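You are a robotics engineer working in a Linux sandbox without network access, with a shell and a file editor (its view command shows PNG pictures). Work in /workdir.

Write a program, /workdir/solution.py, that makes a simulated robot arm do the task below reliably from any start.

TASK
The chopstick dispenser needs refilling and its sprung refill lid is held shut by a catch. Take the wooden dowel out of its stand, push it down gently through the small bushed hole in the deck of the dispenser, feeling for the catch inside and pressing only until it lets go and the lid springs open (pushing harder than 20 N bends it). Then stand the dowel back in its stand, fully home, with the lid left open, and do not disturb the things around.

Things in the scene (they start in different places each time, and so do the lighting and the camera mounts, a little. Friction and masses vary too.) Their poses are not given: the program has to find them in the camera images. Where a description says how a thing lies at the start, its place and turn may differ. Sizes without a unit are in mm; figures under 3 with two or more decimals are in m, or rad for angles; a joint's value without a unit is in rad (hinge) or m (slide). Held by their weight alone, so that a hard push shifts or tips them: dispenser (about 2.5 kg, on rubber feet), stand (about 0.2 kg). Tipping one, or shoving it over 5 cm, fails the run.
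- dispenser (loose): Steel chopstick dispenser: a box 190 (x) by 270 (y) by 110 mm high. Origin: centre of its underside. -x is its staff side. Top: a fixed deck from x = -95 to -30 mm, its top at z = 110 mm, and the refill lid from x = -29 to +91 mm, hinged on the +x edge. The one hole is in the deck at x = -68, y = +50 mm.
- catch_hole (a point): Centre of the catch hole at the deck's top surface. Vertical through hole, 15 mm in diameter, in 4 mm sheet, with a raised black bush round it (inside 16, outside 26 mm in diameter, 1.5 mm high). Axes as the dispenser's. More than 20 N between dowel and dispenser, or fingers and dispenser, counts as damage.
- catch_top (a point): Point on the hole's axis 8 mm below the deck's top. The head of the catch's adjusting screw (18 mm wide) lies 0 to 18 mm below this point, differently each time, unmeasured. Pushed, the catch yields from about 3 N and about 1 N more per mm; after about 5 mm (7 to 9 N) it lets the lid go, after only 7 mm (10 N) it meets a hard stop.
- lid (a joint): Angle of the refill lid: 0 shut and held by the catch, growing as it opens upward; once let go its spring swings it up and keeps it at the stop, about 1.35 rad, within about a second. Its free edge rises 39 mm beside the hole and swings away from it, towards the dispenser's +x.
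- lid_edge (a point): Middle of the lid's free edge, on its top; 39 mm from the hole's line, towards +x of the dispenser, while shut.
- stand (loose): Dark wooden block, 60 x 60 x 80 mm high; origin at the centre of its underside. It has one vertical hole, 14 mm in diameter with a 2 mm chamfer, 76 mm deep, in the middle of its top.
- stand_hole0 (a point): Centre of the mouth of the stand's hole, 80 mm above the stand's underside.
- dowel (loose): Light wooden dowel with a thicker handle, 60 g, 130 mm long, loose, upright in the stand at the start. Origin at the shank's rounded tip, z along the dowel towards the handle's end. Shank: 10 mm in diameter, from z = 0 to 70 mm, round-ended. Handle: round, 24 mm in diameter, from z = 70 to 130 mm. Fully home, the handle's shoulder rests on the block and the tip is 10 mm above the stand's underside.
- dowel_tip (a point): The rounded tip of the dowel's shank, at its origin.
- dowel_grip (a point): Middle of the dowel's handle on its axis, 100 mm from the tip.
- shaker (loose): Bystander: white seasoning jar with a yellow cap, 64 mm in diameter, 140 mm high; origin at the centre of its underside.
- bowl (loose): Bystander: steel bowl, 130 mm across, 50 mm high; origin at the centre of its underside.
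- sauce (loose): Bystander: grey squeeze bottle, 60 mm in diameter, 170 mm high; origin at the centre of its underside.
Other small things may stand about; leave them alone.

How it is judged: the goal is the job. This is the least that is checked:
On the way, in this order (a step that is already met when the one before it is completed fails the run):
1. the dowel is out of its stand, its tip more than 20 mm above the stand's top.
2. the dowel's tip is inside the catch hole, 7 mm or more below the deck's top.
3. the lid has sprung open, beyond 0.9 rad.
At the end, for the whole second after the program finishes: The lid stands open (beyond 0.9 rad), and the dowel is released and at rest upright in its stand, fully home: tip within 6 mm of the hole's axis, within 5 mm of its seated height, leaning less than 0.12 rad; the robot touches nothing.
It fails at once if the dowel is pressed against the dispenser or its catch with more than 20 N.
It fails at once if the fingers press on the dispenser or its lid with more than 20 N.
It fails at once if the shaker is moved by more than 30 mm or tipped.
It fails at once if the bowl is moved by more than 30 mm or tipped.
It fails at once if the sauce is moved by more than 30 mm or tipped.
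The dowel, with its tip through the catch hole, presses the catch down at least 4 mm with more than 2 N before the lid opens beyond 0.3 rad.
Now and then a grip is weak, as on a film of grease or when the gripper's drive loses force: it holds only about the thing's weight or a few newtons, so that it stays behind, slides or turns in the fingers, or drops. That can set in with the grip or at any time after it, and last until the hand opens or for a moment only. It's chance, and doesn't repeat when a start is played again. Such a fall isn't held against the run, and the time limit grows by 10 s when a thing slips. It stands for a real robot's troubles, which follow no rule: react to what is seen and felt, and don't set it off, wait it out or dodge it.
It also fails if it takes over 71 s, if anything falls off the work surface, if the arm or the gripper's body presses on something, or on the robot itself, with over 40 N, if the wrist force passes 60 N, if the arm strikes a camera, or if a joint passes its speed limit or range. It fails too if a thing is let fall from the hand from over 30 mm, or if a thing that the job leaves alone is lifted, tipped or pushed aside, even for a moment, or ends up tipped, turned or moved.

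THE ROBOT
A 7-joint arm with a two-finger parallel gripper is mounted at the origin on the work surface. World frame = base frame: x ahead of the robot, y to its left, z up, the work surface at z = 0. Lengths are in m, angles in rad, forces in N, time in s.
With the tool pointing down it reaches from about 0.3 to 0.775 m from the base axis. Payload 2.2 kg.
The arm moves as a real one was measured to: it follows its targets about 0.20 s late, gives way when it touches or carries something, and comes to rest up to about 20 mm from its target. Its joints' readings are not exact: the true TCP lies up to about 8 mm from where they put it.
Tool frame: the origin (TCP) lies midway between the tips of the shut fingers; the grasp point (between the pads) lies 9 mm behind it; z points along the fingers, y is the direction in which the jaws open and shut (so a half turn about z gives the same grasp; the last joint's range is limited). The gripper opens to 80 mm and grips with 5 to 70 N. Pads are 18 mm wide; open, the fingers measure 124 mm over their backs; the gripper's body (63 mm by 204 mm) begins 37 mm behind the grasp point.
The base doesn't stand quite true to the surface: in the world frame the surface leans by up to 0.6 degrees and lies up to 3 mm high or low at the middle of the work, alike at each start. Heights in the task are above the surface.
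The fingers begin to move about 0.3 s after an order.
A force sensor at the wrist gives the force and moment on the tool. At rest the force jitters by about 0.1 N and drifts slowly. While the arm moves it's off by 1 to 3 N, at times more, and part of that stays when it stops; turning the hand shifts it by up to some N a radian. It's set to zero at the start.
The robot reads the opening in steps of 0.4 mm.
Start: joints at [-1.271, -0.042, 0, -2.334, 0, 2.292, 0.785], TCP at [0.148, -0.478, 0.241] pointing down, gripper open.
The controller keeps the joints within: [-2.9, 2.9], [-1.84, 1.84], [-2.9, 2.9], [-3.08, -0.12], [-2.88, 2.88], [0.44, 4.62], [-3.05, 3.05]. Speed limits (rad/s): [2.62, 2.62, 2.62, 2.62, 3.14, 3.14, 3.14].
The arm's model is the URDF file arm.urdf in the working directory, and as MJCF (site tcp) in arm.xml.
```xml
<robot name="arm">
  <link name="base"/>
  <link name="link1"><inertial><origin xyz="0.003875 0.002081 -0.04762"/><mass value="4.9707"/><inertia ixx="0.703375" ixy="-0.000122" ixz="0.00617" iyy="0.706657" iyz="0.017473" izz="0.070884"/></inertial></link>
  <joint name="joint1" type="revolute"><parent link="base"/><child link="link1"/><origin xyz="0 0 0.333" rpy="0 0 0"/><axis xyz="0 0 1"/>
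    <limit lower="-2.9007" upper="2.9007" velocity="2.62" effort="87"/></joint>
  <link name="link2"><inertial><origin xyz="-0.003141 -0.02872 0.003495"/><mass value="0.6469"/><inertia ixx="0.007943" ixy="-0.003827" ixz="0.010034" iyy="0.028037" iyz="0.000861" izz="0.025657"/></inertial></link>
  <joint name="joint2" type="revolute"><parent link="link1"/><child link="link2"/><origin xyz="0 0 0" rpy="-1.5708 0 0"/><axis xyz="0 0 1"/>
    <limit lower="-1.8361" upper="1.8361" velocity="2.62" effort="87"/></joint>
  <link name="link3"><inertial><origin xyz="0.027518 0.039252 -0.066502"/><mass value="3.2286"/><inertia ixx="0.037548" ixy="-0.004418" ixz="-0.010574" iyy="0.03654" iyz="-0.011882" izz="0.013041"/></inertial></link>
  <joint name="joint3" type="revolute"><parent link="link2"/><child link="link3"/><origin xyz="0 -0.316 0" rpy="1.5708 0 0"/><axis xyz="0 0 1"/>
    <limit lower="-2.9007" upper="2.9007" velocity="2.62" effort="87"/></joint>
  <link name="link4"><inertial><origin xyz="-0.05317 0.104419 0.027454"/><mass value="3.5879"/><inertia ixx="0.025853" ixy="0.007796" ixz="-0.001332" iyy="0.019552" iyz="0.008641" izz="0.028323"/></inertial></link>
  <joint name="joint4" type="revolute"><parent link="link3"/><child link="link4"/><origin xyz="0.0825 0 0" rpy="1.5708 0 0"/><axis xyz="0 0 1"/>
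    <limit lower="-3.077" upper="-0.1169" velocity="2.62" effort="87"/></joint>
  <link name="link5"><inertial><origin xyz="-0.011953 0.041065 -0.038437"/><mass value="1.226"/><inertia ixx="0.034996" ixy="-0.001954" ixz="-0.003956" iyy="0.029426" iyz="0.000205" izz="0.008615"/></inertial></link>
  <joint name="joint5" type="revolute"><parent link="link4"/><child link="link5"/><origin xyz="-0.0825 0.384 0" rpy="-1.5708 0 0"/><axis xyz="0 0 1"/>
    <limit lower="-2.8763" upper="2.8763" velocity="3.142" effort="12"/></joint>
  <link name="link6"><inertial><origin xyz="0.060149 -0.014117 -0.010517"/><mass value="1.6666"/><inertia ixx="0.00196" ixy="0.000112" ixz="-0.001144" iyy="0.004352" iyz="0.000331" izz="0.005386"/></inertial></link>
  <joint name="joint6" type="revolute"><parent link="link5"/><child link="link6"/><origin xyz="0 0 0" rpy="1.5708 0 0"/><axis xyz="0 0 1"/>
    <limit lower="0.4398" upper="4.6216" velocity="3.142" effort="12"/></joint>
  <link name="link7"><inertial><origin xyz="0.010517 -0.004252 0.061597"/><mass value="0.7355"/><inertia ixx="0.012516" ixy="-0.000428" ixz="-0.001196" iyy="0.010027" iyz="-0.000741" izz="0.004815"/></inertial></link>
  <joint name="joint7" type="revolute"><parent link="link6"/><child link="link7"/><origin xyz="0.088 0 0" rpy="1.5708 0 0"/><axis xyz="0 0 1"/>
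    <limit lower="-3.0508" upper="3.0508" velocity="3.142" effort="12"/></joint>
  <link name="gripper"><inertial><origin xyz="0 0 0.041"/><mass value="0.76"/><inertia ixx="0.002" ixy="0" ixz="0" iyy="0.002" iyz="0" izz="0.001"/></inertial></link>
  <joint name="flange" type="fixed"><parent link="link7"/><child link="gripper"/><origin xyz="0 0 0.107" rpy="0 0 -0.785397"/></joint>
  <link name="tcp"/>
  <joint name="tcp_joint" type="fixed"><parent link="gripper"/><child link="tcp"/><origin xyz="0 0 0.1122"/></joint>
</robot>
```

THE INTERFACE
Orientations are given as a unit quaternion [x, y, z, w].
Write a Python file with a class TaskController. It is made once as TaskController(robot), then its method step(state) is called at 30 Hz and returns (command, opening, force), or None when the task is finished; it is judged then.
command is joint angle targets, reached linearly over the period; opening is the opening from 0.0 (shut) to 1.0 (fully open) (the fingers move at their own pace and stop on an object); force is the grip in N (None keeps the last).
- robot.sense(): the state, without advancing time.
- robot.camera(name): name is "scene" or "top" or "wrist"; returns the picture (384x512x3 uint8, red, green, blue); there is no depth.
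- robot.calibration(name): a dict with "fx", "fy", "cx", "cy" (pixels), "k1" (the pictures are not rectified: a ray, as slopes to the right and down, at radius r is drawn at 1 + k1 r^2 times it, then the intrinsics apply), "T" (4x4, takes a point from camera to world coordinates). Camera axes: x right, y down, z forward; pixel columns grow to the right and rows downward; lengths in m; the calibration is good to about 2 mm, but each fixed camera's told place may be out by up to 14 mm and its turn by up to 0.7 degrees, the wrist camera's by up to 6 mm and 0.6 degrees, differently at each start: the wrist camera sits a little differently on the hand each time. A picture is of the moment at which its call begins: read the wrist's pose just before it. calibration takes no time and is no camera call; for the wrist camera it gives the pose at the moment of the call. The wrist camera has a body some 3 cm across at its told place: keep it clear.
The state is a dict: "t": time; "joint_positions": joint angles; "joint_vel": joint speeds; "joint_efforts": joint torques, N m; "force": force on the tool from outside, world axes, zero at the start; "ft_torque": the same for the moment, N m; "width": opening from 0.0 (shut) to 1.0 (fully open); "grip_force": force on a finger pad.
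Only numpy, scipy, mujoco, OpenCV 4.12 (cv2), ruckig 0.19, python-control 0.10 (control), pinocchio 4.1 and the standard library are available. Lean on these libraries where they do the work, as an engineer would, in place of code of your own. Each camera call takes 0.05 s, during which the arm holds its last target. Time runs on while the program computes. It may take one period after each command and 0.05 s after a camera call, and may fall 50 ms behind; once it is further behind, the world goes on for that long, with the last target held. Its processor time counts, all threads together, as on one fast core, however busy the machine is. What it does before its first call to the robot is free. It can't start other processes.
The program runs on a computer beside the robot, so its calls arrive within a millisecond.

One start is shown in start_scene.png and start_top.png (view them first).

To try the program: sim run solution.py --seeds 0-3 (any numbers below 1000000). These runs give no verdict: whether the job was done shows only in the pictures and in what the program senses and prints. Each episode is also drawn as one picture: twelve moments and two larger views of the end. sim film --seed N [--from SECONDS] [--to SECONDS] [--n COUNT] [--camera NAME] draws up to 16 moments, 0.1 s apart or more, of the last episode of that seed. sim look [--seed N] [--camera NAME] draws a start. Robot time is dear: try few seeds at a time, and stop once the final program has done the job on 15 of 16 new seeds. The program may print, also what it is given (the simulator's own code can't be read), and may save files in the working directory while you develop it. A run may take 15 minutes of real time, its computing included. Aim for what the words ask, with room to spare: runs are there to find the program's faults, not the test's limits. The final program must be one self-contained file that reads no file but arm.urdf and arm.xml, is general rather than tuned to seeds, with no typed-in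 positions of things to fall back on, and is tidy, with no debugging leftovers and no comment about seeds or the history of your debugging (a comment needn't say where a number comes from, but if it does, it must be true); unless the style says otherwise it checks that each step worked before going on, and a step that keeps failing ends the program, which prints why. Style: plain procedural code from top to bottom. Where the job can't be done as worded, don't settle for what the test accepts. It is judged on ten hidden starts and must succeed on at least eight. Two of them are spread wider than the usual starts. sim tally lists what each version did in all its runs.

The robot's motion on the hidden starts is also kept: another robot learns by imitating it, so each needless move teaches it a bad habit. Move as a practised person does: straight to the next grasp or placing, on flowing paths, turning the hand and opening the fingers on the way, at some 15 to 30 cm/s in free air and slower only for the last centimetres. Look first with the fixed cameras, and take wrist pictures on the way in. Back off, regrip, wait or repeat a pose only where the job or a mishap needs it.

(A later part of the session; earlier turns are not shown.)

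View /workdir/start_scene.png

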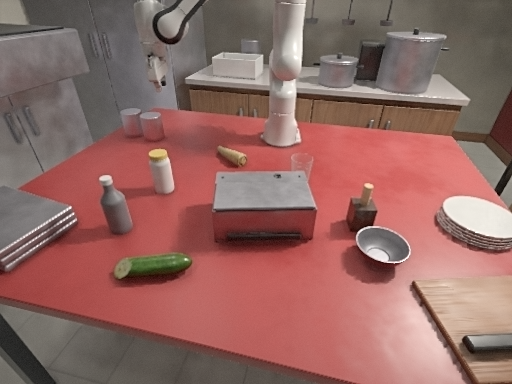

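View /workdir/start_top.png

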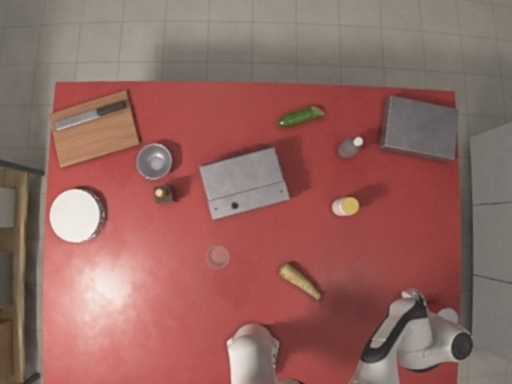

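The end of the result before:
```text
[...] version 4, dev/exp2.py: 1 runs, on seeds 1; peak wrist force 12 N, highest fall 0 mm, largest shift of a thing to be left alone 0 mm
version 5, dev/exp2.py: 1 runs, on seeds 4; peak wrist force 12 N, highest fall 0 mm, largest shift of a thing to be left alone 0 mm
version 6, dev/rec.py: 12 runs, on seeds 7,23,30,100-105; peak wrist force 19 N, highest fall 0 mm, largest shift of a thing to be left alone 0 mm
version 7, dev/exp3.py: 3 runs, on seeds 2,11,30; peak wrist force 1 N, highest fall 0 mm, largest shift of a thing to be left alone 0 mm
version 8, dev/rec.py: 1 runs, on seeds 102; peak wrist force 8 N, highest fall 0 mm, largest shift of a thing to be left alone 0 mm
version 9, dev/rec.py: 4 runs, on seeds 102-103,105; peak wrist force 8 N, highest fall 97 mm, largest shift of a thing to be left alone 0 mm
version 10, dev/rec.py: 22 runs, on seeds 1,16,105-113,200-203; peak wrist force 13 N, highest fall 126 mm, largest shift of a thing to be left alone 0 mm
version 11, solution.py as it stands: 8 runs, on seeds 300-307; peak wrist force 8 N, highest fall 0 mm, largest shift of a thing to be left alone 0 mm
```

```bash
cd /workdir && cat > dev/t5.py <<'E'
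import sys,pickle,time,glob;sys.path.insert(0,'.');import solution as S,numpy as np,cv2
from solution import *
np.set_printoptions(precision=3,suppress=True,linewidth=200)
class Rb:
    def __init__(s,d): s.d=d
    def sense(s): return s.d['st']
    def camera(s,n): return s.d[n]
    def calibration(s,n): return dict(s.d[n+'_cal'])
def fd(view,grey):
    deck = plan_pixels(view, DECK_HEIGHT)
    light = sample(view.light, deck)
    spots = ((1 - ring_mean(light, 0, 0.009) / ring_mean(light, 0.017, 0.024))
             * ring_mean(sample(grey, deck), 0.017, 0.024))
    rim = np.vstack([grid(span(1, 0.1), [-1, 1]), grid([-1, 1], span(1, 0.1))])
    yaws = np.radians(np.arange(-180, 180))
    borders = [np.array([turned(rim * (BOX_HALF + margin) - HOLE_ON_BOX, yaw) for yaw in yaws])
               for margin in (-0.007, 0.007)]
    options = []
    for _ in range(30):
        hole, darkness = peak(spots)
        spots[np.linalg.norm(PLAN - hole, axis=-1) < 0.03] = 0
        inside, outside = [sample(grey, project(view.cal, at_height(hole + border, DECK_HEIGHT))).mean(1)
                           for border in borders]
        options.append((darkness * (inside - outside).max(),darkness,(inside - outside).max(), *hole,_))
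    return np.array(sorted(options)[::-1])
if __name__=='__main__':
  for i in range(41):
    a=make_arm(Rb(pickle.load(open(f'data/s{i:03d}.pkl','rb'))));top=take_view(a,'top')
    grey = ramp(top.red, 0.14, 0.07) * ramp(top.red, -0.12, -0.06) * ramp(np.abs(top.yellow), 0.10, 0.06)
    o=fd(top,grey);print(i,o[0],o[1])
  cv2.imwrite('pics/m1.png',cv2.resize(np.hstack([grey*255,top.light]),None,fx=1.6,fy=1.6))
E
python3 dev/t5.py
```

View /workdir/pics/m1.png

```text
0 [0.52  0.552 0.943 0.525 0.033 0.   ] [ 0.125  0.444  0.281  0.105 -0.483  3.   ]
1 [0.537 0.546 0.984 0.57  0.003 0.   ] [ 0.153  0.439  0.348  0.057 -0.468  5.   ]
2 [0.631 0.639 0.988 0.438 0.069 0.   ] [ 0.118  0.464  0.254  0.108 -0.528  4.   ]
3 [0.508 0.523 0.972 0.537 0.072 0.   ] [ 0.15   0.448  0.335  0.06  -0.471  7.   ]
4 [0.499 0.549 0.908 0.54  0.021 0.   ] [ 0.131  0.473  0.276  0.111 -0.513  4.   ]
5 [0.502 0.592 0.849 0.513 0.174 0.   ] [ 0.157  0.496  0.316  0.105 -0.492  2.   ]
6 [ 0.523  0.549  0.952  0.495 -0.009  0.   ] [ 0.138  0.426  0.324  0.078 -0.501  3.   ]
7 [0.428 0.437 0.98  0.468 0.144 5.   ] [ 0.137  0.482  0.285  0.123 -0.516  1.   ]
8 [ 0.586  0.589  0.995  0.531 -0.021  0.   ] [ 0.117  0.455  0.257  0.033 -0.477  6.   ]
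9 [0.571 0.584 0.977 0.468 0.132 0.   ] [ 0.166  0.448  0.37   0.063 -0.456  7.   ]
10 [ 0.517  0.534  0.968  0.486 -0.021  0.   ] [ 0.13   0.414  0.315  0.054 -0.462  7.   ]
11 [0.5   0.533 0.937 0.432 0.183 2.   ] [ 0.153  0.426  0.36   0.048 -0.456  8.   ]
12 [ 0.575  0.6    0.958  0.54  -0.003  0.   ] [ 0.162  0.444  0.366  0.048 -0.468  8.   ]
13 [0.556 0.559 0.995 0.543 0.051 0.   ] [ 0.111  0.413  0.269  0.114 -0.498  3.   ]
14 [0.626 0.637 0.983 0.456 0.105 0.   ] [ 0.118  0.455  0.26   0.099 -0.501  8.   ]
15 [0.626 0.632 0.99  0.555 0.009 0.   ] [ 0.135  0.439  0.309  0.069 -0.492  7.   ]
16 [0.431 0.48  0.897 0.477 0.072 0.   ] [ 0.124  0.393  0.314  0.024 -0.462  6.   ]
17 [0.526 0.548 0.96  0.501 0.036 0.   ] [0.123 0.488 0.252 0.588 0.777 1.   ]
18 [0.647 0.673 0.96  0.462 0.072 0.   ] [ 0.144  0.445  0.323  0.057 -0.447  7.   ]
19 [0.572 0.586 0.977 0.531 0.081 0.   ] [ 0.133  0.458  0.29   0.072 -0.519  3.   ]
20 [0.561 0.582 0.964 0.576 0.105 0.   ] [ 0.121  0.461  0.262  0.108 -0.507  3.   ]
21 [0.518 0.537 0.966 0.528 0.036 0.   ] [ 0.153  0.459  0.334  0.072 -0.456  1.   ]
22 [ 0.573  0.58   0.988  0.483 -0.09   0.   ] [ 0.156  0.503  0.31   0.096 -0.507  2.   ]
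23 [0.59  0.625 0.944 0.555 0.009 0.   ] [ 0.127  0.489  0.259  0.099 -0.513  2.   ]
24 [0.589 0.647 0.91  0.456 0.111 0.   ] [ 0.119  0.465  0.256  0.09  -0.495  5.   ]
25 [0.403 0.494 0.816 0.429 0.015 0.   ] [ 0.115  0.382  0.301  0.072 -0.474  9.   ]
26 [0.524 0.584 0.897 0.531 0.06  0.   ] [ 0.132  0.398  0.332  0.024 -0.459  8.   ]
27 [0.589 0.591 0.997 0.444 0.12  0.   ] [ 0.142  0.484  0.294  0.102 -0.51   2.   ]
28 [0.623 0.624 0.999 0.459 0.168 0.   ] [ 0.154  0.511  0.3    0.081 -0.48   1.   ]
29 [0.595 0.616 0.965 0.426 0.039 0.   ] [ 0.153  0.444  0.345  0.048 -0.471  5.   ]
30 [0.541 0.552 0.981 0.462 0.    0.   ] [ 0.138  0.461  0.299  0.075 -0.471  3.   ]
31 [ 0.543  0.629  0.864  0.447 -0.024  0.   ] [ 0.134  0.447  0.299  0.087 -0.498  6.   ]
32 [0.562 0.583 0.964 0.561 0.165 0.   ] [ 0.147  0.453  0.324  0.042 -0.444  7.   ]
33 [0.581 0.593 0.979 0.477 0.078 0.   ] [ 0.147  0.44   0.335  0.036 -0.471  6.   ]
34 [0.434 0.477 0.909 0.468 0.021 0.   ] [ 0.125  0.361  0.345  0.048 -0.483  5.   ]
35 [ 0.496  0.505  0.981  0.462 -0.072  0.   ] [ 0.101  0.401  0.251  0.105 -0.519  5.   ]
36 [0.506 0.526 0.961 0.435 0.057 0.   ] [ 0.122  0.422  0.288  0.078 -0.513  6.   ]
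37 [0.539 0.571 0.944 0.558 0.12  0.   ] [ 0.15   0.487  0.308  0.126 -0.525  2.   ]
38 [0.497 0.532 0.934 0.432 0.039 0.   ] [ 0.119  0.384  0.31   0.072 -0.462  6.   ]
39 [ 0.568  0.578  0.983  0.546 -0.042  0.   ] [ 0.158  0.45   0.351  0.057 -0.477  7.   ]
40 [0.443 0.492 0.901 0.573 0.123 2.   ] [ 0.142  0.465  0.305  0.06  -0.474  7.   ]
[ WARN:0@9.760] global loadsave.cpp:1063 imwrite_ Unsupported depth image for selected encoder is fallbacked to CV_8U.
```

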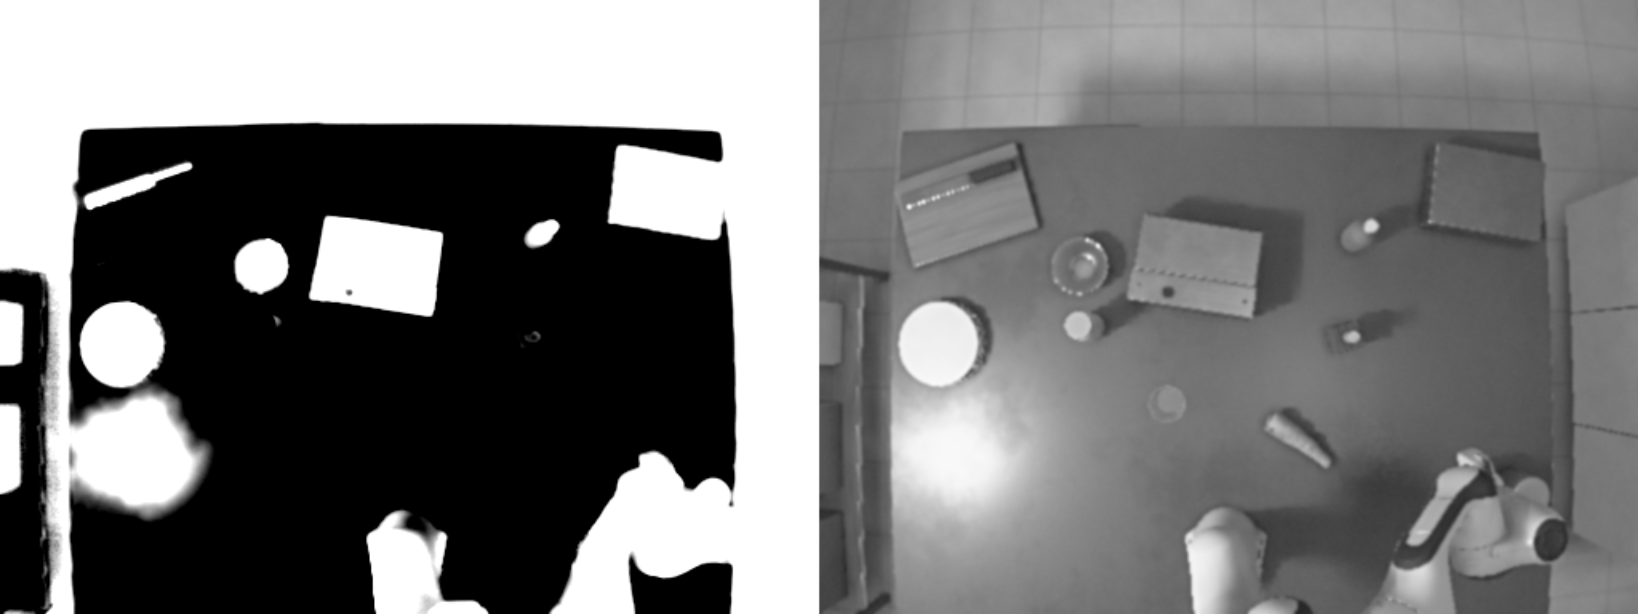

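```bash
cd /workdir && cat > dev/grab2.py <<'E'
import pickle,time
class TaskController:
    def __init__(s, robot): s.r=robot
    def step(s, st):
        d={'st':st}
        for n in ('top','wrist'):
            d[n+'_cal']=s.r.calibration(n); d[n]=s.r.camera(n)
        pickle.dump(d,open('/workdir/data/start_%d.pkl'%time.time_ns(),'wb'))
        return None
E
sim run dev/grab2.py --seeds 303 && mv data/start_*.pkl data/s041.pkl; sed -i 's/range(41)/range(40,42)/' dev/t5.py; python3 dev/t5.py 2>/dev/null
```

```text
seed 303: ran (1.4 s)
  peaks (forces smoothed over 0.04 s; joint_speed as a share of its limit): {'wrist_N': 0.05, 'joint_speed': 0.0}
1 run
40 [0.443 0.492 0.901 0.573 0.123 2.   ] [ 0.142  0.465  0.305  0.06  -0.474  7.   ]
41 [0.437 0.47  0.929 0.57  0.123 6.   ] [ 0.134  0.477  0.281  0.114 -0.513  3.   ]
```

```bash
cd /workdir && cat > /tmp/e.py <<'E'
import sys;sys.path.insert(0,'dev');from ed import *
rep('''def peak(score):''','''def within_reach(view):
    """The plan's cells that the hand can get to, less those hidden under it."""
    return (np.linalg.norm(PLAN, axis=-1) < OUTER_REACH) & (np.linalg.norm(PLAN - view.pose[:2, 3], axis=-1) > 0.15)


def peak(score):''')
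rep('''* ring_mean(sample(grey, deck), 0.017, 0.024))''','''* ring_mean(sample(grey, deck), 0.017, 0.024) * within_reach(view))''')
rep('    for _ in range(6):\n        hole','    for _ in range(15):\n        hole')
rep('''ring_mean(table, 0.05, 0.075)
                        * (np.linalg.norm(PLAN, axis=-1) < OUTER_REACH))''','''ring_mean(table, 0.05, 0.075) * within_reach(view))''')
save()
E
python3 /tmp/e.py; python3 -m pyflakes solution.py
sim run dev/grab2.py --seeds 400-429 | grep -c ran; i=42; for f in data/start_*.pkl; do mv $f data/s$(printf %03d $i).pkl; i=$((i+1)); done
cat > dev/t6.py <<'E'
import sys,pickle,time,glob;sys.path.insert(0,'.');sys.path.insert(0,'dev');import solution as S,numpy as np,cv2
from t5 import Rb
pk=S.peak;L=[]
def peak(s):
    p,v=pk(s);r=s.copy();r[np.linalg.norm(S.PLAN-p,axis=-1)<.07]=0;L.append((p,v,r.max()));return p,v
S.peak=peak;V=[]
for f in sorted(glob.glob('data/s0*.pkl')):
    d=pickle.load(open(f,'rb'));a=S.make_arm(Rb(d));L.clear()
    try: w=S.survey(a)
    except S.Failure as e: print(f,e);continue
    a.mount=S.find_mount(a);an=S.grasp_angles(a,w,w.dowel);p=S.grasp_position(w.dowel,an)
    rank=[np.allclose(l[0],w.hole[:2]) for l in L].index(True)
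    print(f[-7:-4],'hole rank',rank,'%.2f/%.2f'%L[0][1:],'stand %.2f/%.2f'%L[-4][1:],'shaker %.2f/%.2f'%L[-3][1:],'sauce %.2f/%.2f'%L[-2][1:],'bowl %.2f/%.2f'%L[-1][1:],'room %.3f'%S.clearance(S.obstacles(w,True),S.hand_balls(a),p,an))
    im=d['top'].copy();c=d['top_cal']
    for q,col in [(w.hole,(0,255,0)),(w.mouth,(0,255,255))]+[(np.r_[b[:2],b[3]],k) for b,k in zip(w.bystanders,[(0,0,255),(255,0,255),(0,0,0)])]: cv2.circle(im,tuple(S.project(c,q).round().astype(int)),9,col,2)
    cv2.polylines(im,[S.project(c,S.at_height(S.on_box(w,S.BOX_HALF*np.array([[1,1],[1,-1],[-1,-1],[-1,1]])),.11)).round().astype(np.int32)],True,(0,255,0),1)
    V.append(im[90:290,90:420])
V=V[42:72];cv2.imwrite('pics/m1.png',np.vstack([np.hstack(V[j:j+5]) for j in range(0,len(V),5)])[...,::-1])
E
python3 dev/t6.py
```

View /workdir/pics/m1.png

```text
30
000 hole rank 0 0.55/0.47 stand 0.96/0.29 shaker 0.95/0.36 sauce 0.82/0.26 bowl 0.99/0.59 room 0.036
001 hole rank 0 0.55/0.49 stand 0.94/0.30 shaker 0.92/0.33 sauce 0.79/0.17 bowl 0.99/0.62 room 0.036
002 hole rank 0 0.64/0.49 stand 0.90/0.27 shaker 0.86/0.38 sauce 0.76/0.19 bowl 0.98/0.64 room 0.036
003 hole rank 0 0.52/0.47 stand 0.92/0.20 shaker 0.87/0.00 sauce 0.72/0.16 bowl 0.98/0.65 room 0.036
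004 hole rank 0 0.55/0.48 stand 0.96/0.28 shaker 0.89/0.31 sauce 0.80/0.26 bowl 0.98/0.49 room 0.036
005 hole rank 0 0.59/0.50 stand 0.91/0.23 shaker 0.84/0.32 sauce 0.65/0.15 bowl 0.94/0.71 room 0.036
006 hole rank 0 0.55/0.43 stand 0.94/0.28 shaker 0.90/0.31 sauce 0.76/0.22 bowl 0.95/0.45 room 0.036
007 hole rank 0 0.44/0.42 stand 0.82/0.27 shaker 0.89/0.27 sauce 0.80/0.16 bowl 0.98/0.73 room 0.025
008 hole rank 0 0.59/0.51 stand 0.93/0.25 shaker 0.93/0.36 sauce 0.75/0.13 bowl 1.00/0.67 room 0.036
009 hole rank 0 0.58/0.46 stand 0.93/0.27 shaker 0.67/0.31 sauce 0.59/0.20 bowl 0.99/0.66 room 0.036
010 hole rank 0 0.53/0.48 stand 0.96/0.29 shaker 0.93/0.29 sauce 0.79/0.15 bowl 0.98/0.66 room 0.036
011 hole rank 0 0.53/0.47 stand 0.92/0.36 shaker 0.92/0.25 sauce 0.70/0.21 bowl 1.00/0.49 room 0.036
012 hole rank 0 0.60/0.52 stand 0.93/0.26 shaker 0.96/0.34 sauce 0.78/0.18 bowl 0.99/0.68 room 0.036
013 hole rank 0 0.56/0.42 stand 0.96/0.28 shaker 0.88/0.22 sauce 0.66/0.23 bowl 0.97/0.58 room 0.030
014 hole rank 0 0.64/0.49 stand 0.85/0.28 shaker 0.88/0.33 sauce 0.82/0.28 bowl 0.99/0.56 room 0.036
015 hole rank 0 0.63/0.53 stand 0.97/0.29 shaker 0.92/0.28 sauce 0.80/0.14 bowl 1.00/0.68 room 0.036
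016 hole rank 0 0.48/0.47 stand 0.56/0.27 shaker 0.88/0.24 sauce 0.76/0.19 bowl 0.96/0.52 room 0.036
017 hole rank 0 0.55/0.43 stand 0.83/0.23 shaker 0.92/0.26 sauce 0.61/0.24 bowl 0.99/0.58 room 0.036
018 hole rank 0 0.67/0.50 stand 0.86/0.08 shaker 0.93/0.13 sauce 0.78/0.19 bowl 0.99/0.52 room 0.036
019 hole rank 0 0.59/0.49 stand 0.96/0.23 shaker 0.85/0.21 sauce 0.61/0.17 bowl 1.00/0.73 room 0.036
020 hole rank 0 0.58/0.50 stand 0.93/0.29 shaker 0.83/0.34 sauce 0.75/0.14 bowl 0.99/0.70 room 0.034
021 hole rank 0 0.54/0.45 stand 0.92/0.31 shaker 0.77/0.28 sauce 0.84/0.20 bowl 0.99/0.61 room 0.036
022 hole rank 0 0.58/0.47 stand 0.92/0.10 shaker 0.81/0.06 sauce 0.85/0.16 bowl 0.99/0.46 room 0.036
023 hole rank 0 0.62/0.50 stand 0.92/0.31 shaker 0.88/0.32 sauce 0.79/0.15 bowl 0.99/0.72 room 0.010
024 hole rank 0 0.65/0.50 stand 0.91/0.28 shaker 0.88/0.27 sauce 0.77/0.16 bowl 0.98/0.66 room 0.025
025 hole rank 0 0.49/0.41 stand 0.95/0.31 shaker 0.76/0.10 sauce 0.58/0.15 bowl 0.95/0.64 room 0.036
026 hole rank 0 0.58/0.55 stand 0.96/0.27 shaker 0.95/0.27 sauce 0.78/0.14 bowl 1.00/0.78 room 0.036
027 hole rank 0 0.59/0.43 stand 0.76/0.29 shaker 0.89/0.31 sauce 0.73/0.16 bowl 1.00/0.58 room 0.036
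028 hole rank 0 0.62/0.48 stand 0.95/0.31 shaker 0.80/0.32 sauce 0.79/0.15 bowl 1.00/0.54 room 0.031
029 hole rank 0 0.62/0.52 stand 0.94/0.19 shaker 0.92/0.07 sauce 0.75/0.16 bowl 0.98/0.67 room 0.036
030 hole rank 0 0.55/0.44 stand 0.92/0.25 shaker 0.85/0.30 sauce 0.68/0.17 bowl 0.99/0.59 room 0.027
031 hole rank 0 0.63/0.52 stand 0.78/0.24 shaker 0.92/0.27 sauce 0.71/0.20 bowl 0.99/0.63 room 0.036
032 hole rank 0 0.58/0.49 stand 0.73/0.26 shaker 0.92/0.31 sauce 0.76/0.14 bowl 0.98/0.64 room 0.036
033 hole rank 0 0.59/0.50 stand 0.97/0.26 shaker 0.90/0.28 sauce 0.80/0.16 bowl 0.99/0.60 room 0.031
034 hole rank 0 0.48/0.36 stand 0.85/0.25 shaker 0.83/0.23 sauce 0.63/0.19 bowl 0.92/0.65 room 0.036
035 hole rank 0 0.51/0.48 stand 0.92/0.26 shaker 0.92/0.25 sauce 0.71/0.11 bowl 0.99/0.63 room 0.036
036 hole rank 0 0.53/0.52 stand 0.95/0.20 shaker 0.89/0.22 sauce 0.67/0.14 bowl 0.99/0.75 room 0.036
037 hole rank 0 0.57/0.39 stand 0.92/0.07 shaker 0.92/0.15 sauce 0.82/0.21 bowl 0.98/0.70 room 0.036
038 hole rank 0 0.53/0.45 stand 0.94/0.34 shaker 0.94/0.28 sauce 0.64/0.23 bowl 0.99/0.51 room 0.028
039 hole rank 0 0.58/0.47 stand 0.89/0.22 shaker 0.72/0.26 sauce 0.73/0.17 bowl 1.00/0.72 room 0.036
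040 hole rank 1 0.52/0.49 stand 0.89/0.32 shaker 0.84/0.36 sauce 0.81/0.14 bowl 0.98/0.69 room 0.036
041 hole rank 2 0.49/0.48 stand 0.88/0.32 shaker 0.84/0.35 sauce 0.81/0.16 bowl 0.98/0.69 room 0.036
042 hole rank 0 0.55/0.49 stand 0.88/0.29 shaker 0.89/0.27 sauce 0.73/0.15 bowl 0.99/0.64 room 0.036
043 hole rank 0 0.51/0.45 stand 0.93/0.28 shaker 0.58/0.30 sauce 0.80/0.25 bowl 0.96/0.68 room 0.036
044 hole rank 0 0.55/0.51 stand 0.53/0.31 shaker 0.93/0.32 sauce 0.79/0.15 bowl 0.99/0.67 room 0.036
045 hole rank 0 0.52/0.45 stand 0.44/0.28 shaker 0.94/0.21 sauce 0.77/0.12 bowl 0.98/0.69 room 0.036
046 hole rank 0 0.53/0.52 stand 0.79/0.30 shaker 0.96/0.30 sauce 0.79/0.16 bowl 0.99/0.68 room 0.036
047 hole rank 0 0.60/0.52 stand 0.89/0.25 shaker 0.87/0.30 sauce 0.76/0.18 bowl 1.00/0.56 room 0.036
048 hole rank 0 0.59/0.50 stand 0.79/0.31 shaker 0.94/0.31 sauce 0.83/0.17 bowl 0.99/0.61 room 0.036
049 hole rank 0 0.56/0.46 stand 0.95/0.25 shaker 0.91/0.29 sauce 0.78/0.17 bowl 0.99/0.62 room 0.036
050 hole rank 0 0.57/0.48 stand 0.95/0.26 shaker 0.92/0.24 sauce 0.69/0.16 bowl 0.97/0.55 room 0.036
051 hole rank 0 0.54/0.41 stand 0.87/0.29 shaker 0.94/0.28 sauce 0.71/0.16 bowl 0.99/0.62 room 0.025
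052 hole rank 0 0.61/0.51 stand 0.85/0.30 shaker 0.92/0.31 sauce 0.78/0.16 bowl 0.99/0.63 room 0.029
053 hole rank 0 0.54/0.54 stand 0.95/0.22 shaker 0.91/0.21 sauce 0.72/0.16 bowl 0.99/0.78 room 0.036
054 hole rank 0 0.61/0.51 stand 0.94/0.28 shaker 0.87/0.29 sauce 0.77/0.13 bowl 0.98/0.61 room 0.036
055 hole rank 0 0.55/0.46 stand 0.89/0.31 shaker 0.85/0.32 sauce 0.51/0.15 bowl 0.99/0.74 room 0.029
056 hole rank 1 0.39/0.38 stand 0.93/0.25 shaker 0.93/0.26 sauce 0.67/0.14 bowl 0.93/0.55 room 0.036
057 hole rank 0 0.63/0.45 stand 0.92/0.31 shaker 0.96/0.35 sauce 0.74/0.15 bowl 1.00/0.72 room 0.036
058 hole rank 1 0.52/0.48 stand 0.94/0.27 shaker 0.92/0.34 sauce 0.70/0.14 bowl 0.99/0.57 room 0.036
059 hole rank 0 0.55/0.43 stand 0.96/0.22 shaker 0.81/0.00 sauce 0.80/0.16 bowl 0.99/0.68 room 0.036
060 hole rank 0 0.50/0.45 stand 0.93/0.31 shaker 0.91/0.33 sauce 0.78/0.14 bowl 0.99/0.56 room 0.036
061 hole rank 0 0.51/0.41 stand 0.89/0.31 shaker 0.82/0.26 sauce 0.75/0.16 bowl 0.87/0.58 room 0.036
062 hole rank 0 0.58/0.50 stand 0.92/0.29 shaker 0.86/0.29 sauce 0.76/0.17 bowl 0.99/0.47 room 0.036
063 hole rank 0 0.64/0.52 stand 0.93/0.26 shaker 0.85/0.30 sauce 0.71/0.12 bowl 0.97/0.50 room 0.036
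064 hole rank 0 0.55/0.50 stand 0.94/0.32 shaker 0.83/0.23 sauce 0.59/0.27 bowl 0.99/0.73 room 0.036
065 hole rank 1 0.48/0.47 stand 0.78/0.25 shaker 0.94/0.29 sauce 0.72/0.15 bowl 0.94/0.69 room 0.036
066 hole rank 0 0.57/0.47 stand 0.96/0.23 shaker 0.84/0.28 sauce 0.77/0.16 bowl 0.99/0.69 room 0.036
067 hole rank 0 0.52/0.33 stand 0.74/0.30 shaker 0.93/0.26 sauce 0.72/0.14 bowl 0.99/0.76 room 0.036
068 hole rank 0 0.59/0.50 stand 0.90/0.21 shaker 0.85/0.03 sauce 0.69/0.13 bowl 0.94/0.67 room 0.026
069 hole rank 0 0.59/0.49 stand 0.96/0.25 shaker 0.87/0.31 sauce 0.75/0.13 bowl 0.99/0.68 room 0.036
070 hole rank 0 0.63/0.53 stand 0.94/0.23 shaker 0.89/0.28 sauce 0.72/0.16 bowl 0.99/0.86 room 0.036
071 hole rank 0 0.48/0.44 stand 0.81/0.26 shaker 0.82/0.26 sauce 0.64/0.18 bowl 0.96/0.63 room 0.036
```

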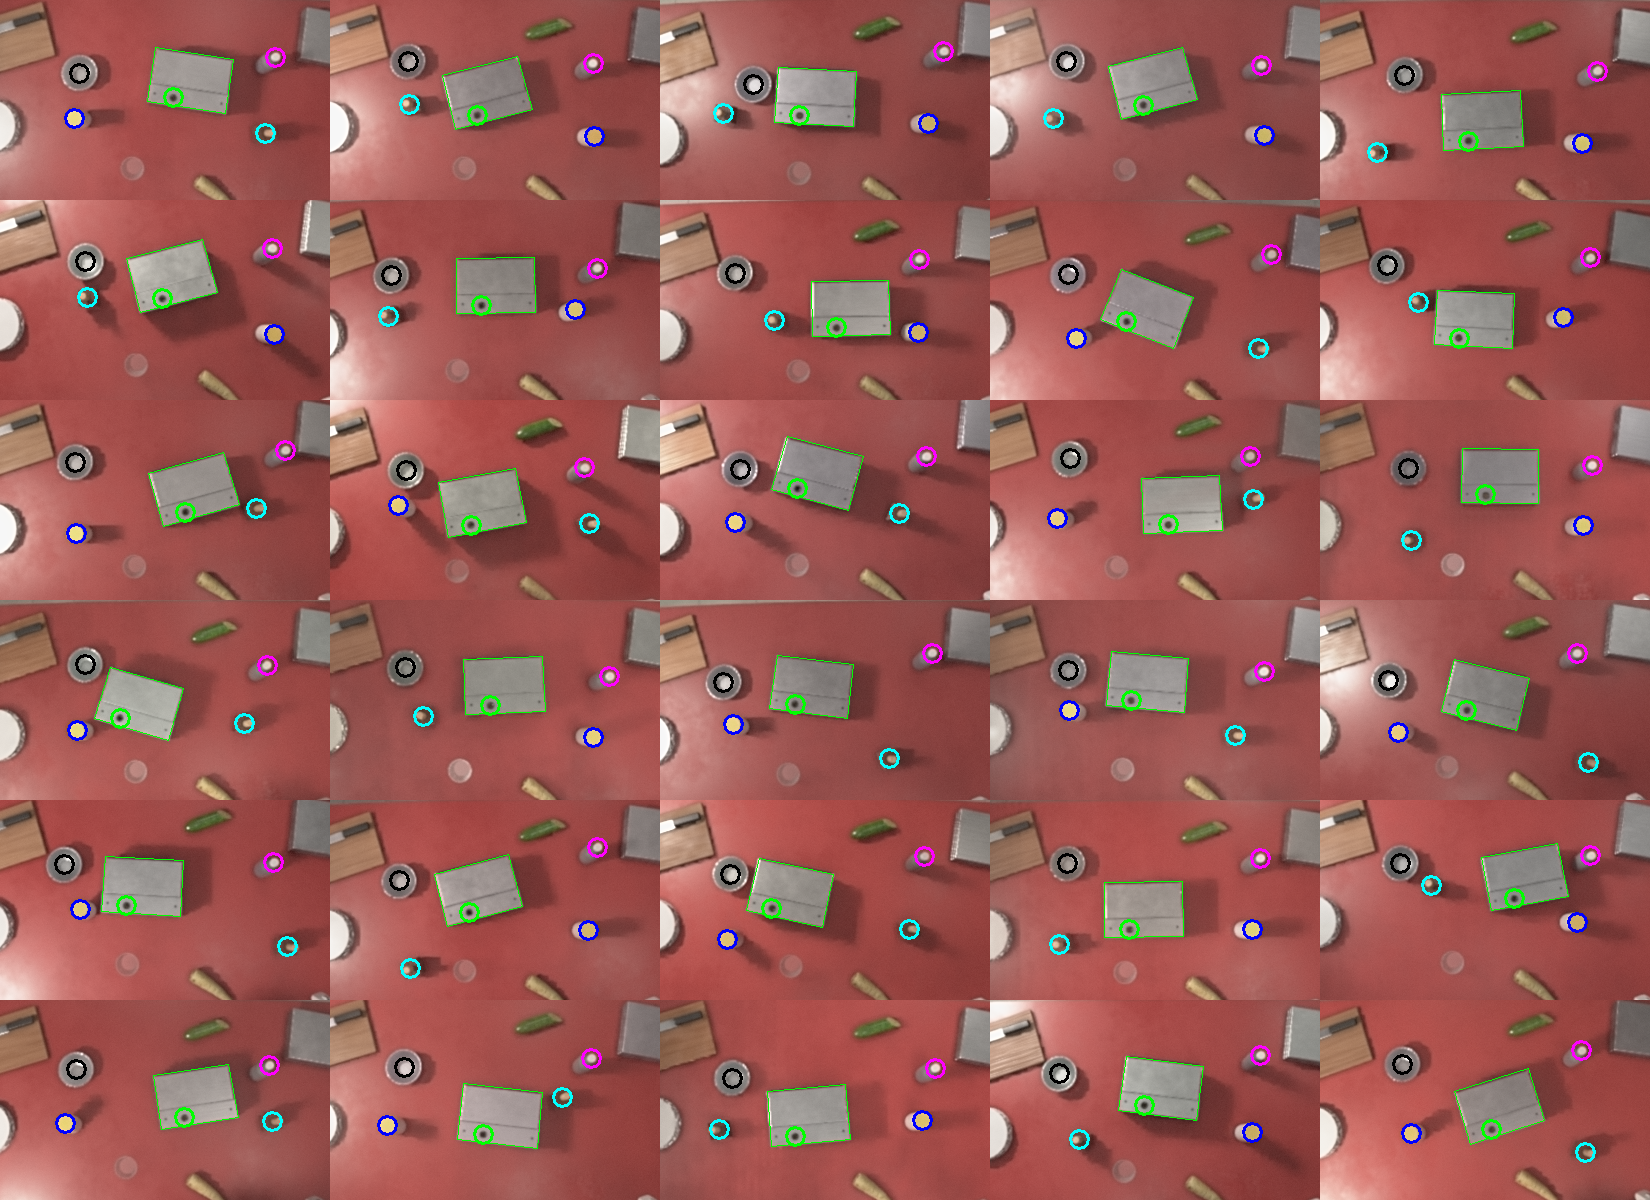

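```bash
cd /workdir && cat > dev/t7.py <<'E'
import sys,pickle,time,glob;sys.path.insert(0,'.');sys.path.insert(0,'dev');from solution import *
from t5 import Rb
V=[]
for f in sorted(glob.glob('data/s0*.pkl')):
    d=pickle.load(open(f,'rb'));view=take_view(make_arm(Rb(d)),'top')
    block, end = plan_pixels(view, STAND_HEIGHT), plan_pixels(view, 0.140)
    wood = sample(light_wood(view), end)
    brown = sample(ramp(view.red, 0.28, 0.20) * ramp(view.red, 0.02, 0.06), block)
    table = sample(ramp(view.red, 0.10, 0.20) * ramp(view.yellow, 0.08, 0.04), block)
    contrast = 1 - ring_mean(sample(view.light, block), 0.016, 0.029) / ring_mean(sample(view.light, end), 0, 0.011)
    C=[ring_mean(wood, 0, 0.012),ring_mean(wood, 0.025, 0.05),contrast,ring_mean(brown, 0.016, 0.029),ring_mean(table, 0.05, 0.075),ring_mean(sample(view.red,end),0,.01),ring_mean(sample(view.yellow,end),0,.01),ring_mean(sample(view.light,end),0,.01)]
    s=(C[0]-C[1])*ramp(C[2],.1,.4)*C[3]*C[4]*within_reach(view)
    i=np.unravel_index(s.argmax(),s.shape);r=s*(np.linalg.norm(PLAN-PLAN[i],axis=-1)>.07);j=np.unravel_index(r.argmax(),s.shape)
    if s[i]<.8 or r[j]>.33:
        print(f[-7:-4],'%.2f'%s[i],np.array([c[i] for c in C]).round(2),'| %.2f'%r[j],PLAN[j],np.array([c[j] for c in C]).round(2))
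        V.append(np.vstack([cv2.resize(cv2.getRectSubPix(d['top'],(40,40),tuple(map(float,end[k]))),None,fx=4,fy=4,interpolation=0) for k in (i,j)]))
cv2.imwrite('pics/m1.png',np.hstack(V)[...,::-1])
E
python3 dev/t7.py
```

View /workdir/pics/m1.png

```text
011 0.92 [  0.96   0.     0.43   0.96   1.     0.09   0.09 140.49] | 0.36 [ 0.282 -0.093] [  1.     0.18   0.34   0.67   0.84   0.06   0.15 141.39]
016 0.56 [  0.81   0.03   0.32   1.     1.     0.09   0.07 188.66] | 0.27 [ 0.261 -0.093] [  1.     0.24   0.26   0.79   0.84   0.07   0.15 162.23]
027 0.76 [  0.99   0.07   0.35   1.     1.     0.1    0.1  153.58] | 0.29 [ 0.285 -0.111] [  1.     0.25   0.29   0.72   0.84   0.06   0.15 172.92]
031 0.78 [  0.98   0.03   0.36   0.94   1.     0.11   0.09 152.11] | 0.24 [ 0.27  -0.111] [  1.     0.21   0.25   0.73   0.85   0.07   0.15 144.38]
032 0.73 [  0.93   0.06   0.35   1.     1.     0.09   0.08 179.99] | 0.26 [ 0.276 -0.084] [  1.     0.19   0.27   0.68   0.83   0.07   0.16 150.74]
038 0.94 [  0.99   0.03   0.42   0.98   0.99   0.09   0.1  169.34] | 0.34 [ 0.291 -0.093] [  1.     0.21   0.32   0.69   0.84   0.07   0.15 150.36]
044 0.53 [  0.79   0.01   0.38   1.     0.73   0.07   0.07 187.62] | 0.31 [ 0.285 -0.105] [  0.99   0.21   0.29   0.75   0.84   0.06   0.15 151.99]
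045 0.44 [  0.83   0.01   0.28   1.     0.88   0.1    0.08 168.27] | 0.28 [ 0.276 -0.108] [  1.     0.21   0.28   0.71   0.85   0.07   0.14 147.25]
046 0.79 [  0.89   0.04   0.38   1.     1.     0.09   0.08 191.08] | 0.30 [ 0.273 -0.096] [  1.     0.21   0.3    0.7    0.84   0.07   0.15 164.26]
048 0.79 [  0.92   0.02   0.36   1.     1.     0.1    0.08 173.84] | 0.31 [ 0.273 -0.114] [  1.     0.21   0.3    0.72   0.83   0.07   0.15 165.37]
065 0.78 [  0.93   0.07   0.38   0.99   1.     0.1    0.08 182.43] | 0.25 [ 0.285 -0.105] [  1.     0.23   0.26   0.73   0.84   0.07   0.15 172.06]
067 0.74 [  1.     0.05   0.34   0.99   1.     0.12   0.09 145.31] | 0.30 [ 0.279 -0.093] [  1.     0.23   0.27   0.81   0.83   0.08   0.15 169.62]
```

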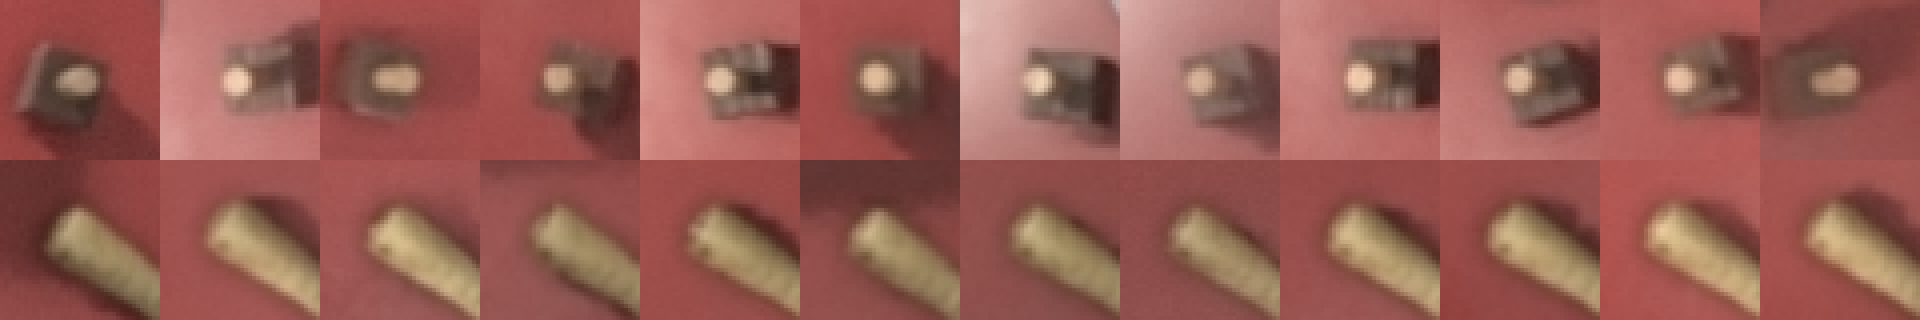

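```bash
cd /workdir && cat > /tmp/e.py <<'E'
import sys;sys.path.insert(0,'dev');from ed import *
between('    place, score = peak((ring_mean(wood','        raise Failure("the dowel is not to be seen in its stand")','''    alone = ramp(ring_mean(wood, 0.025, 0.05), 0.22, 0.08)
    place, score = peak(ring_mean(wood, 0, 0.012) * alone * ramp(contrast, 0.1, 0.4)
                        * ring_mean(brown, 0.016, 0.029) * ring_mean(table, 0.05, 0.075) * within_reach(view))
    if score < 0.12:
''')
save()
E
python3 dev/t6.py > /tmp/old.txt; cp solution.py /tmp/prev.py; python3 /tmp/e.py; python3 -m pyflakes solution.py; python3 dev/t6.py | awk '{print $7}' | tr '\n' ' '
cat > /tmp/c.py <<'E'
import sys,pickle,glob;sys.path[:0]=['.','dev','/tmp'];import solution as S,prev,numpy as np
from t5 import Rb
o=[]
for f in sorted(glob.glob('data/s0*.pkl')):
    v=S.take_view(S.make_arm(Rb(pickle.load(open(f,'rb')))),'top');o.append(np.linalg.norm(S.find_stand(v)-prev.find_stand(v))*1e3)
print(np.round(o))
E
python3 /tmp/c.py
```

```text
0.97/0.15 0.98/0.13 0.97/0.11 0.96/0.00 0.97/0.12 0.94/0.09 0.99/0.14 0.84/0.12 0.94/0.12 0.95/0.09 0.99/0.16 0.93/0.14 0.95/0.12 0.99/0.08 0.88/0.11 0.98/0.11 0.58/0.13 0.84/0.07 0.90/0.02 0.97/0.12 0.96/0.14 0.94/0.16 0.95/0.00 0.93/0.14 0.91/0.14 0.97/0.05 0.98/0.14 0.82/0.14 1.00/0.17 0.97/0.19 0.94/0.12 0.81/0.10 0.78/0.14 0.99/0.14 0.86/0.13 0.94/0.13 0.96/0.10 1.00/0.04 0.97/0.10 0.90/0.11 0.81/0.18 0.82/0.17 0.93/0.14 0.98/0.13 0.54/0.13 0.45/0.12 0.82/0.14 0.92/0.11 0.81/0.23 0.97/0.13 0.97/0.07 0.88/0.13 0.89/0.13 0.97/0.07 0.96/0.15 0.94/0.12 0.94/0.09 1.00/0.13 0.96/0.12 0.99/0.00 0.99/0.14 0.90/0.12 0.94/0.12 0.96/0.14 0.94/0.08 0.84/0.11 0.97/0.12 0.79/0.06 0.91/0.00 0.96/0.10 0.95/0.11 0.84/0.13 [0. 0. 0. 0. 0. 0. 0. 0. 0. 0. 3. 0. 0. 3. 0. 0. 0. 0. 0. 0. 0. 0. 3. 3. 0. 0. 0. 0. 4. 0. 0. 3. 0. 0. 0. 0. 0. 3. 0. 0. 0. 0. 3. 0. 0. 0. 0. 0. 0. 0. 0. 0. 0. 0. 0. 0. 0. 0. 0. 0. 4. 0. 0. 0. 0. 0.
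 0. 0. 0. 0. 0. 0.]
```

```bash
cd /workdir && for s in 303 500-503 504-507; do sim run solution.py --seeds $s | grep -v "printed\|^[0-9] run"; done
```

```text
seed 303: ran (17.5 s, 0.38 s of it while the program computed)
  peaks (forces smoothed over 0.04 s; joint_speed as a share of its limit): {'wrist_N': 8.41, 'joint_speed': 0.23}
    Done: the lid is open and the dowel stands home.
seed 303 drawn, picture: /workdir/pics/film_126_303.png
seed 500: ran (18.64 s, 0.36 s of it while the program computed)
  peaks (forces smoothed over 0.04 s; joint_speed as a share of its limit): {'wrist_N': 8.14, 'joint_speed': 0.32}
    Done: the lid is open and the dowel stands home.
seed 501: ran (18.75 s, 0.4 s of it while the program computed)
  peaks (forces smoothed over 0.04 s; joint_speed as a share of its limit): {'wrist_N': 8.26, 'joint_speed': 0.26}
    Done: the lid is open and the dowel stands home.
seed 502: ran (17.74 s, 0.44 s of it while the program computed)
  peaks (forces smoothed over 0.04 s; joint_speed as a share of its limit): {'wrist_N': 8.02, 'joint_speed': 0.27}
    Done: the lid is open and the dowel stands home.
seed 503: ran (19.07 s, 0.4 s of it while the program computed)
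  peaks (forces smoothed over 0.04 s; joint_speed as a share of its limit): {'wrist_N': 8.33, 'joint_speed': 0.36}
    Done: the lid is open and the dowel stands home.
seed 500 drawn, picture: /workdir/pics/film_130_500.png
seed 501 drawn, picture: /workdir/pics/film_130_501.png
seed 502 drawn, picture: /workdir/pics/film_130_502.png
seed 503 drawn, picture: /workdir/pics/film_130_503.png
seed 504: ran (22.36 s, 0.39 s of it while the program computed)
  peaks (forces smoothed over 0.04 s; joint_speed as a share of its limit): {'wrist_N': 7.93, 'joint_speed': 0.34}
    5.4 s: the grip is too weak to lift the dowel
    Done: the lid is open and the dowel stands home.
seed 505: ran (17.08 s, 0.38 s of it while the program computed)
  peaks (forces smoothed over 0.04 s; joint_speed as a share of its limit): {'wrist_N': 8.23, 'joint_speed': 0.23}
    Done: the lid is open and the dowel stands home.
seed 506: ran (17.1 s, 0.38 s of it while the program computed)
  peaks (forces smoothed over 0.04 s; joint_speed as a share of its limit): {'wrist_N': 8.24, 'joint_speed': 0.23}
    Done: the lid is open and the dowel stands home.
seed 507: ran (17.09 s, 0.39 s of it while the program computed)
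  peaks (forces smoothed over 0.04 s; joint_speed as a share of its limit): {'wrist_N': 8.01, 'joint_speed': 0.35}
    Done: the lid is open and the dowel stands home.
seed 504 drawn, picture: /workdir/pics/film_134_504.png
seed 505 drawn, picture: /workdir/pics/film_134_505.png
seed 506 drawn, picture: /workdir/pics/film_134_506.png
seed 507 drawn, picture: /workdir/pics/film_134_507.png
```

```bash
cd /workdir && for s in 508-511 512-515; do sim run solution.py --seeds $s | grep -v "printed\|^[0-9] run"; done; sim tally | tail -4
python3 - <<'E'
import cv2,glob,numpy as np
V=[]
for s in range(500,516):
    im=cv2.imread(glob.glob('pics/film_*_%d.png'%s)[0]);im=cv2.resize(im[675:],None,fx=.42,fy=.42,interpolation=cv2.INTER_AREA);cv2.putText(im,str(s),(5,180),0,.6,(0,255,255),2);V.append(im)
cv2.imwrite('pics/m1.png',np.vstack([np.hstack(V[j:j+4]) for j in range(0,16,4)]))
E
```

View /workdir/pics/m1.png

```text
seed 508: ran (18.01 s, 0.39 s of it while the program computed)
  peaks (forces smoothed over 0.04 s; joint_speed as a share of its limit): {'wrist_N': 7.98, 'joint_speed': 0.28}
    Done: the lid is open and the dowel stands home.
seed 509: ran (18.17 s, 0.45 s of it while the program computed)
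  peaks (forces smoothed over 0.04 s; joint_speed as a share of its limit): {'wrist_N': 8.18, 'joint_speed': 0.39}
    Done: the lid is open and the dowel stands home.
seed 510: ran (17.94 s, 0.39 s of it while the program computed)
  peaks (forces smoothed over 0.04 s; joint_speed as a share of its limit): {'wrist_N': 7.98, 'joint_speed': 0.26}
    Done: the lid is open and the dowel stands home.
seed 511: ran (17.58 s, 0.37 s of it while the program computed)
  peaks (forces smoothed over 0.04 s; joint_speed as a share of its limit): {'wrist_N': 8.16, 'joint_speed': 0.25}
    Done: the lid is open and the dowel stands home.
seed 508 drawn, picture: /workdir/pics/film_138_508.png
seed 509 drawn, picture: /workdir/pics/film_138_509.png
seed 510 drawn, picture: /workdir/pics/film_138_510.png
seed 511 drawn, picture: /workdir/pics/film_138_511.png
seed 512: ran (16.82 s, 0.4 s of it while the program computed)
  peaks (forces smoothed over 0.04 s; joint_speed as a share of its limit): {'wrist_N': 8.27, 'joint_speed': 0.34}
    Done: the lid is open and the dowel stands home.
seed 513: ran (17.54 s, 0.46 s of it while the program computed)
  peaks (forces smoothed over 0.04 s; joint_speed as a share of its limit): {'wrist_N': 8.08, 'joint_speed': 0.23}
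    Done: the lid is open and the dowel stands home.
seed 514: ran (17.27 s, 0.45 s of it while the program computed)
  peaks (forces smoothed over 0.04 s; joint_speed as a share of its limit): {'wrist_N': 8.21, 'joint_speed': 0.25}
    Done: the lid is open and the dowel stands home.
seed 515: ran (18.06 s, 0.38 s of it while the program computed)
  peaks (forces smoothed over 0.04 s; joint_speed as a share of its limit): {'wrist_N': 8.08, 'joint_speed': 0.31}
    Done: the lid is open and the dowel stands home.
seed 512 drawn, picture: /workdir/pics/film_142_512.png
seed 513 drawn, picture: /workdir/pics/film_142_513.png
seed 514 drawn, picture: /workdir/pics/film_142_514.png
seed 515 drawn, picture: /workdir/pics/film_142_515.png
version 10, dev/rec.py: 22 runs, on seeds 1,16,105-113,200-203; peak wrist force 13 N, highest fall 126 mm, largest shift of a thing to be left alone 0 mm
version 11, solution.py: 8 runs, on seeds 300-307; peak wrist force 8 N, highest fall 0 mm, largest shift of a thing to be left alone 0 mm
version 12, dev/grab2.py: 31 runs, on seeds 303,400-429; peak wrist force 0 N, highest fall 0 mm, largest shift of a thing to be left alone 0 mm
version 13, solution.py as it stands: 17 runs, on seeds 303,500-515; peak wrist force 8 N, highest fall 0 mm, largest shift of a thing to be left alone 0 mm
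```

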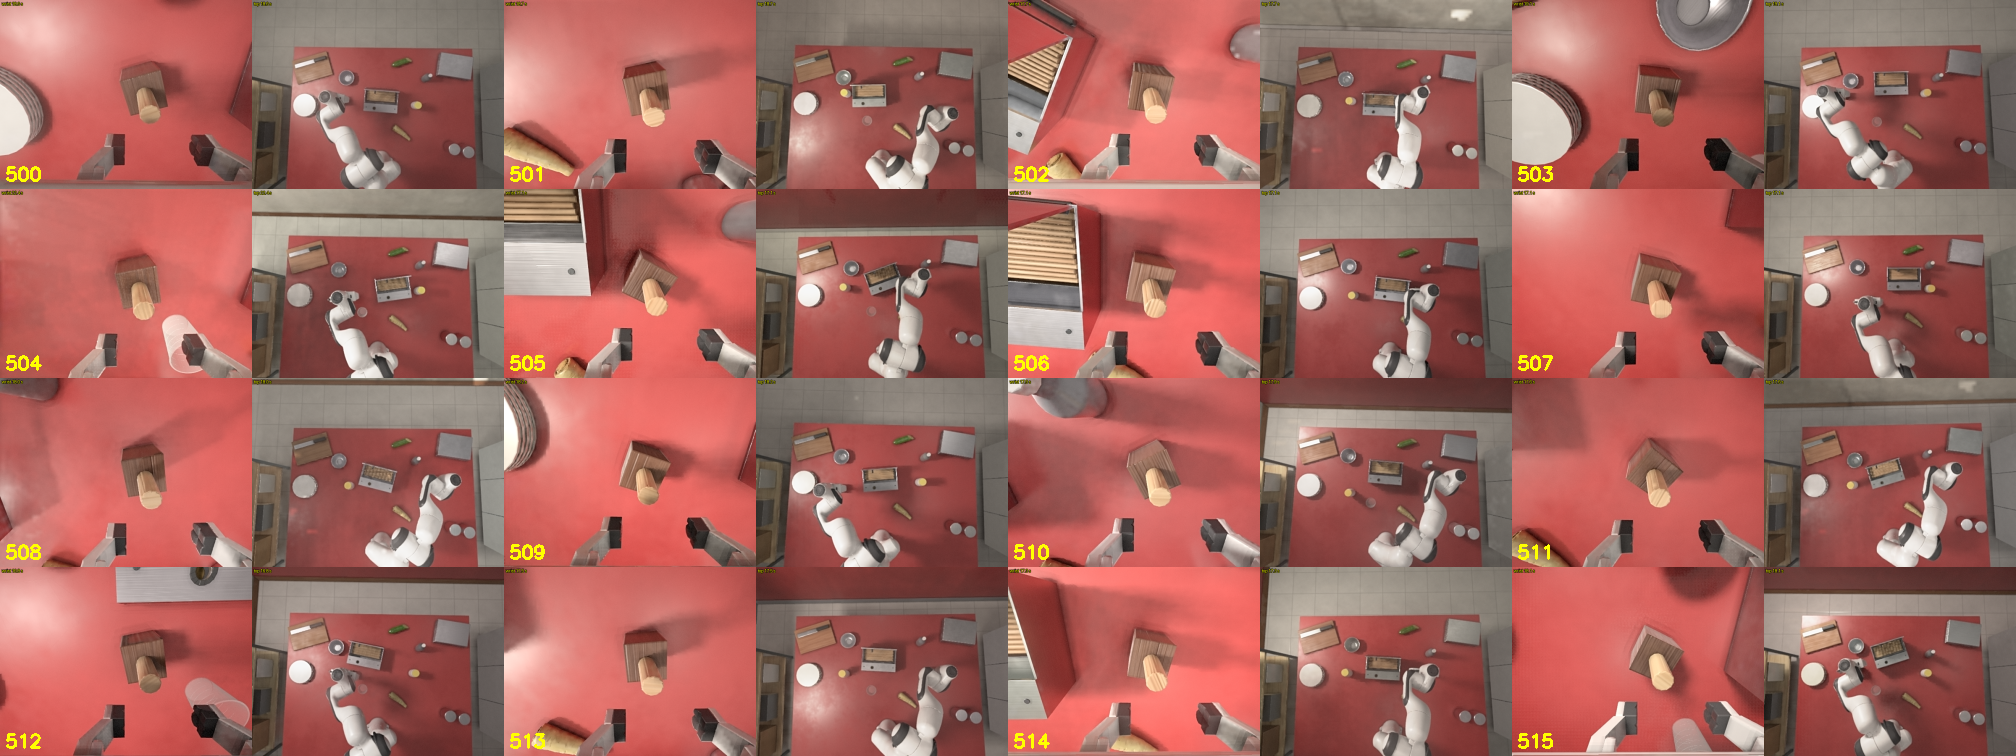

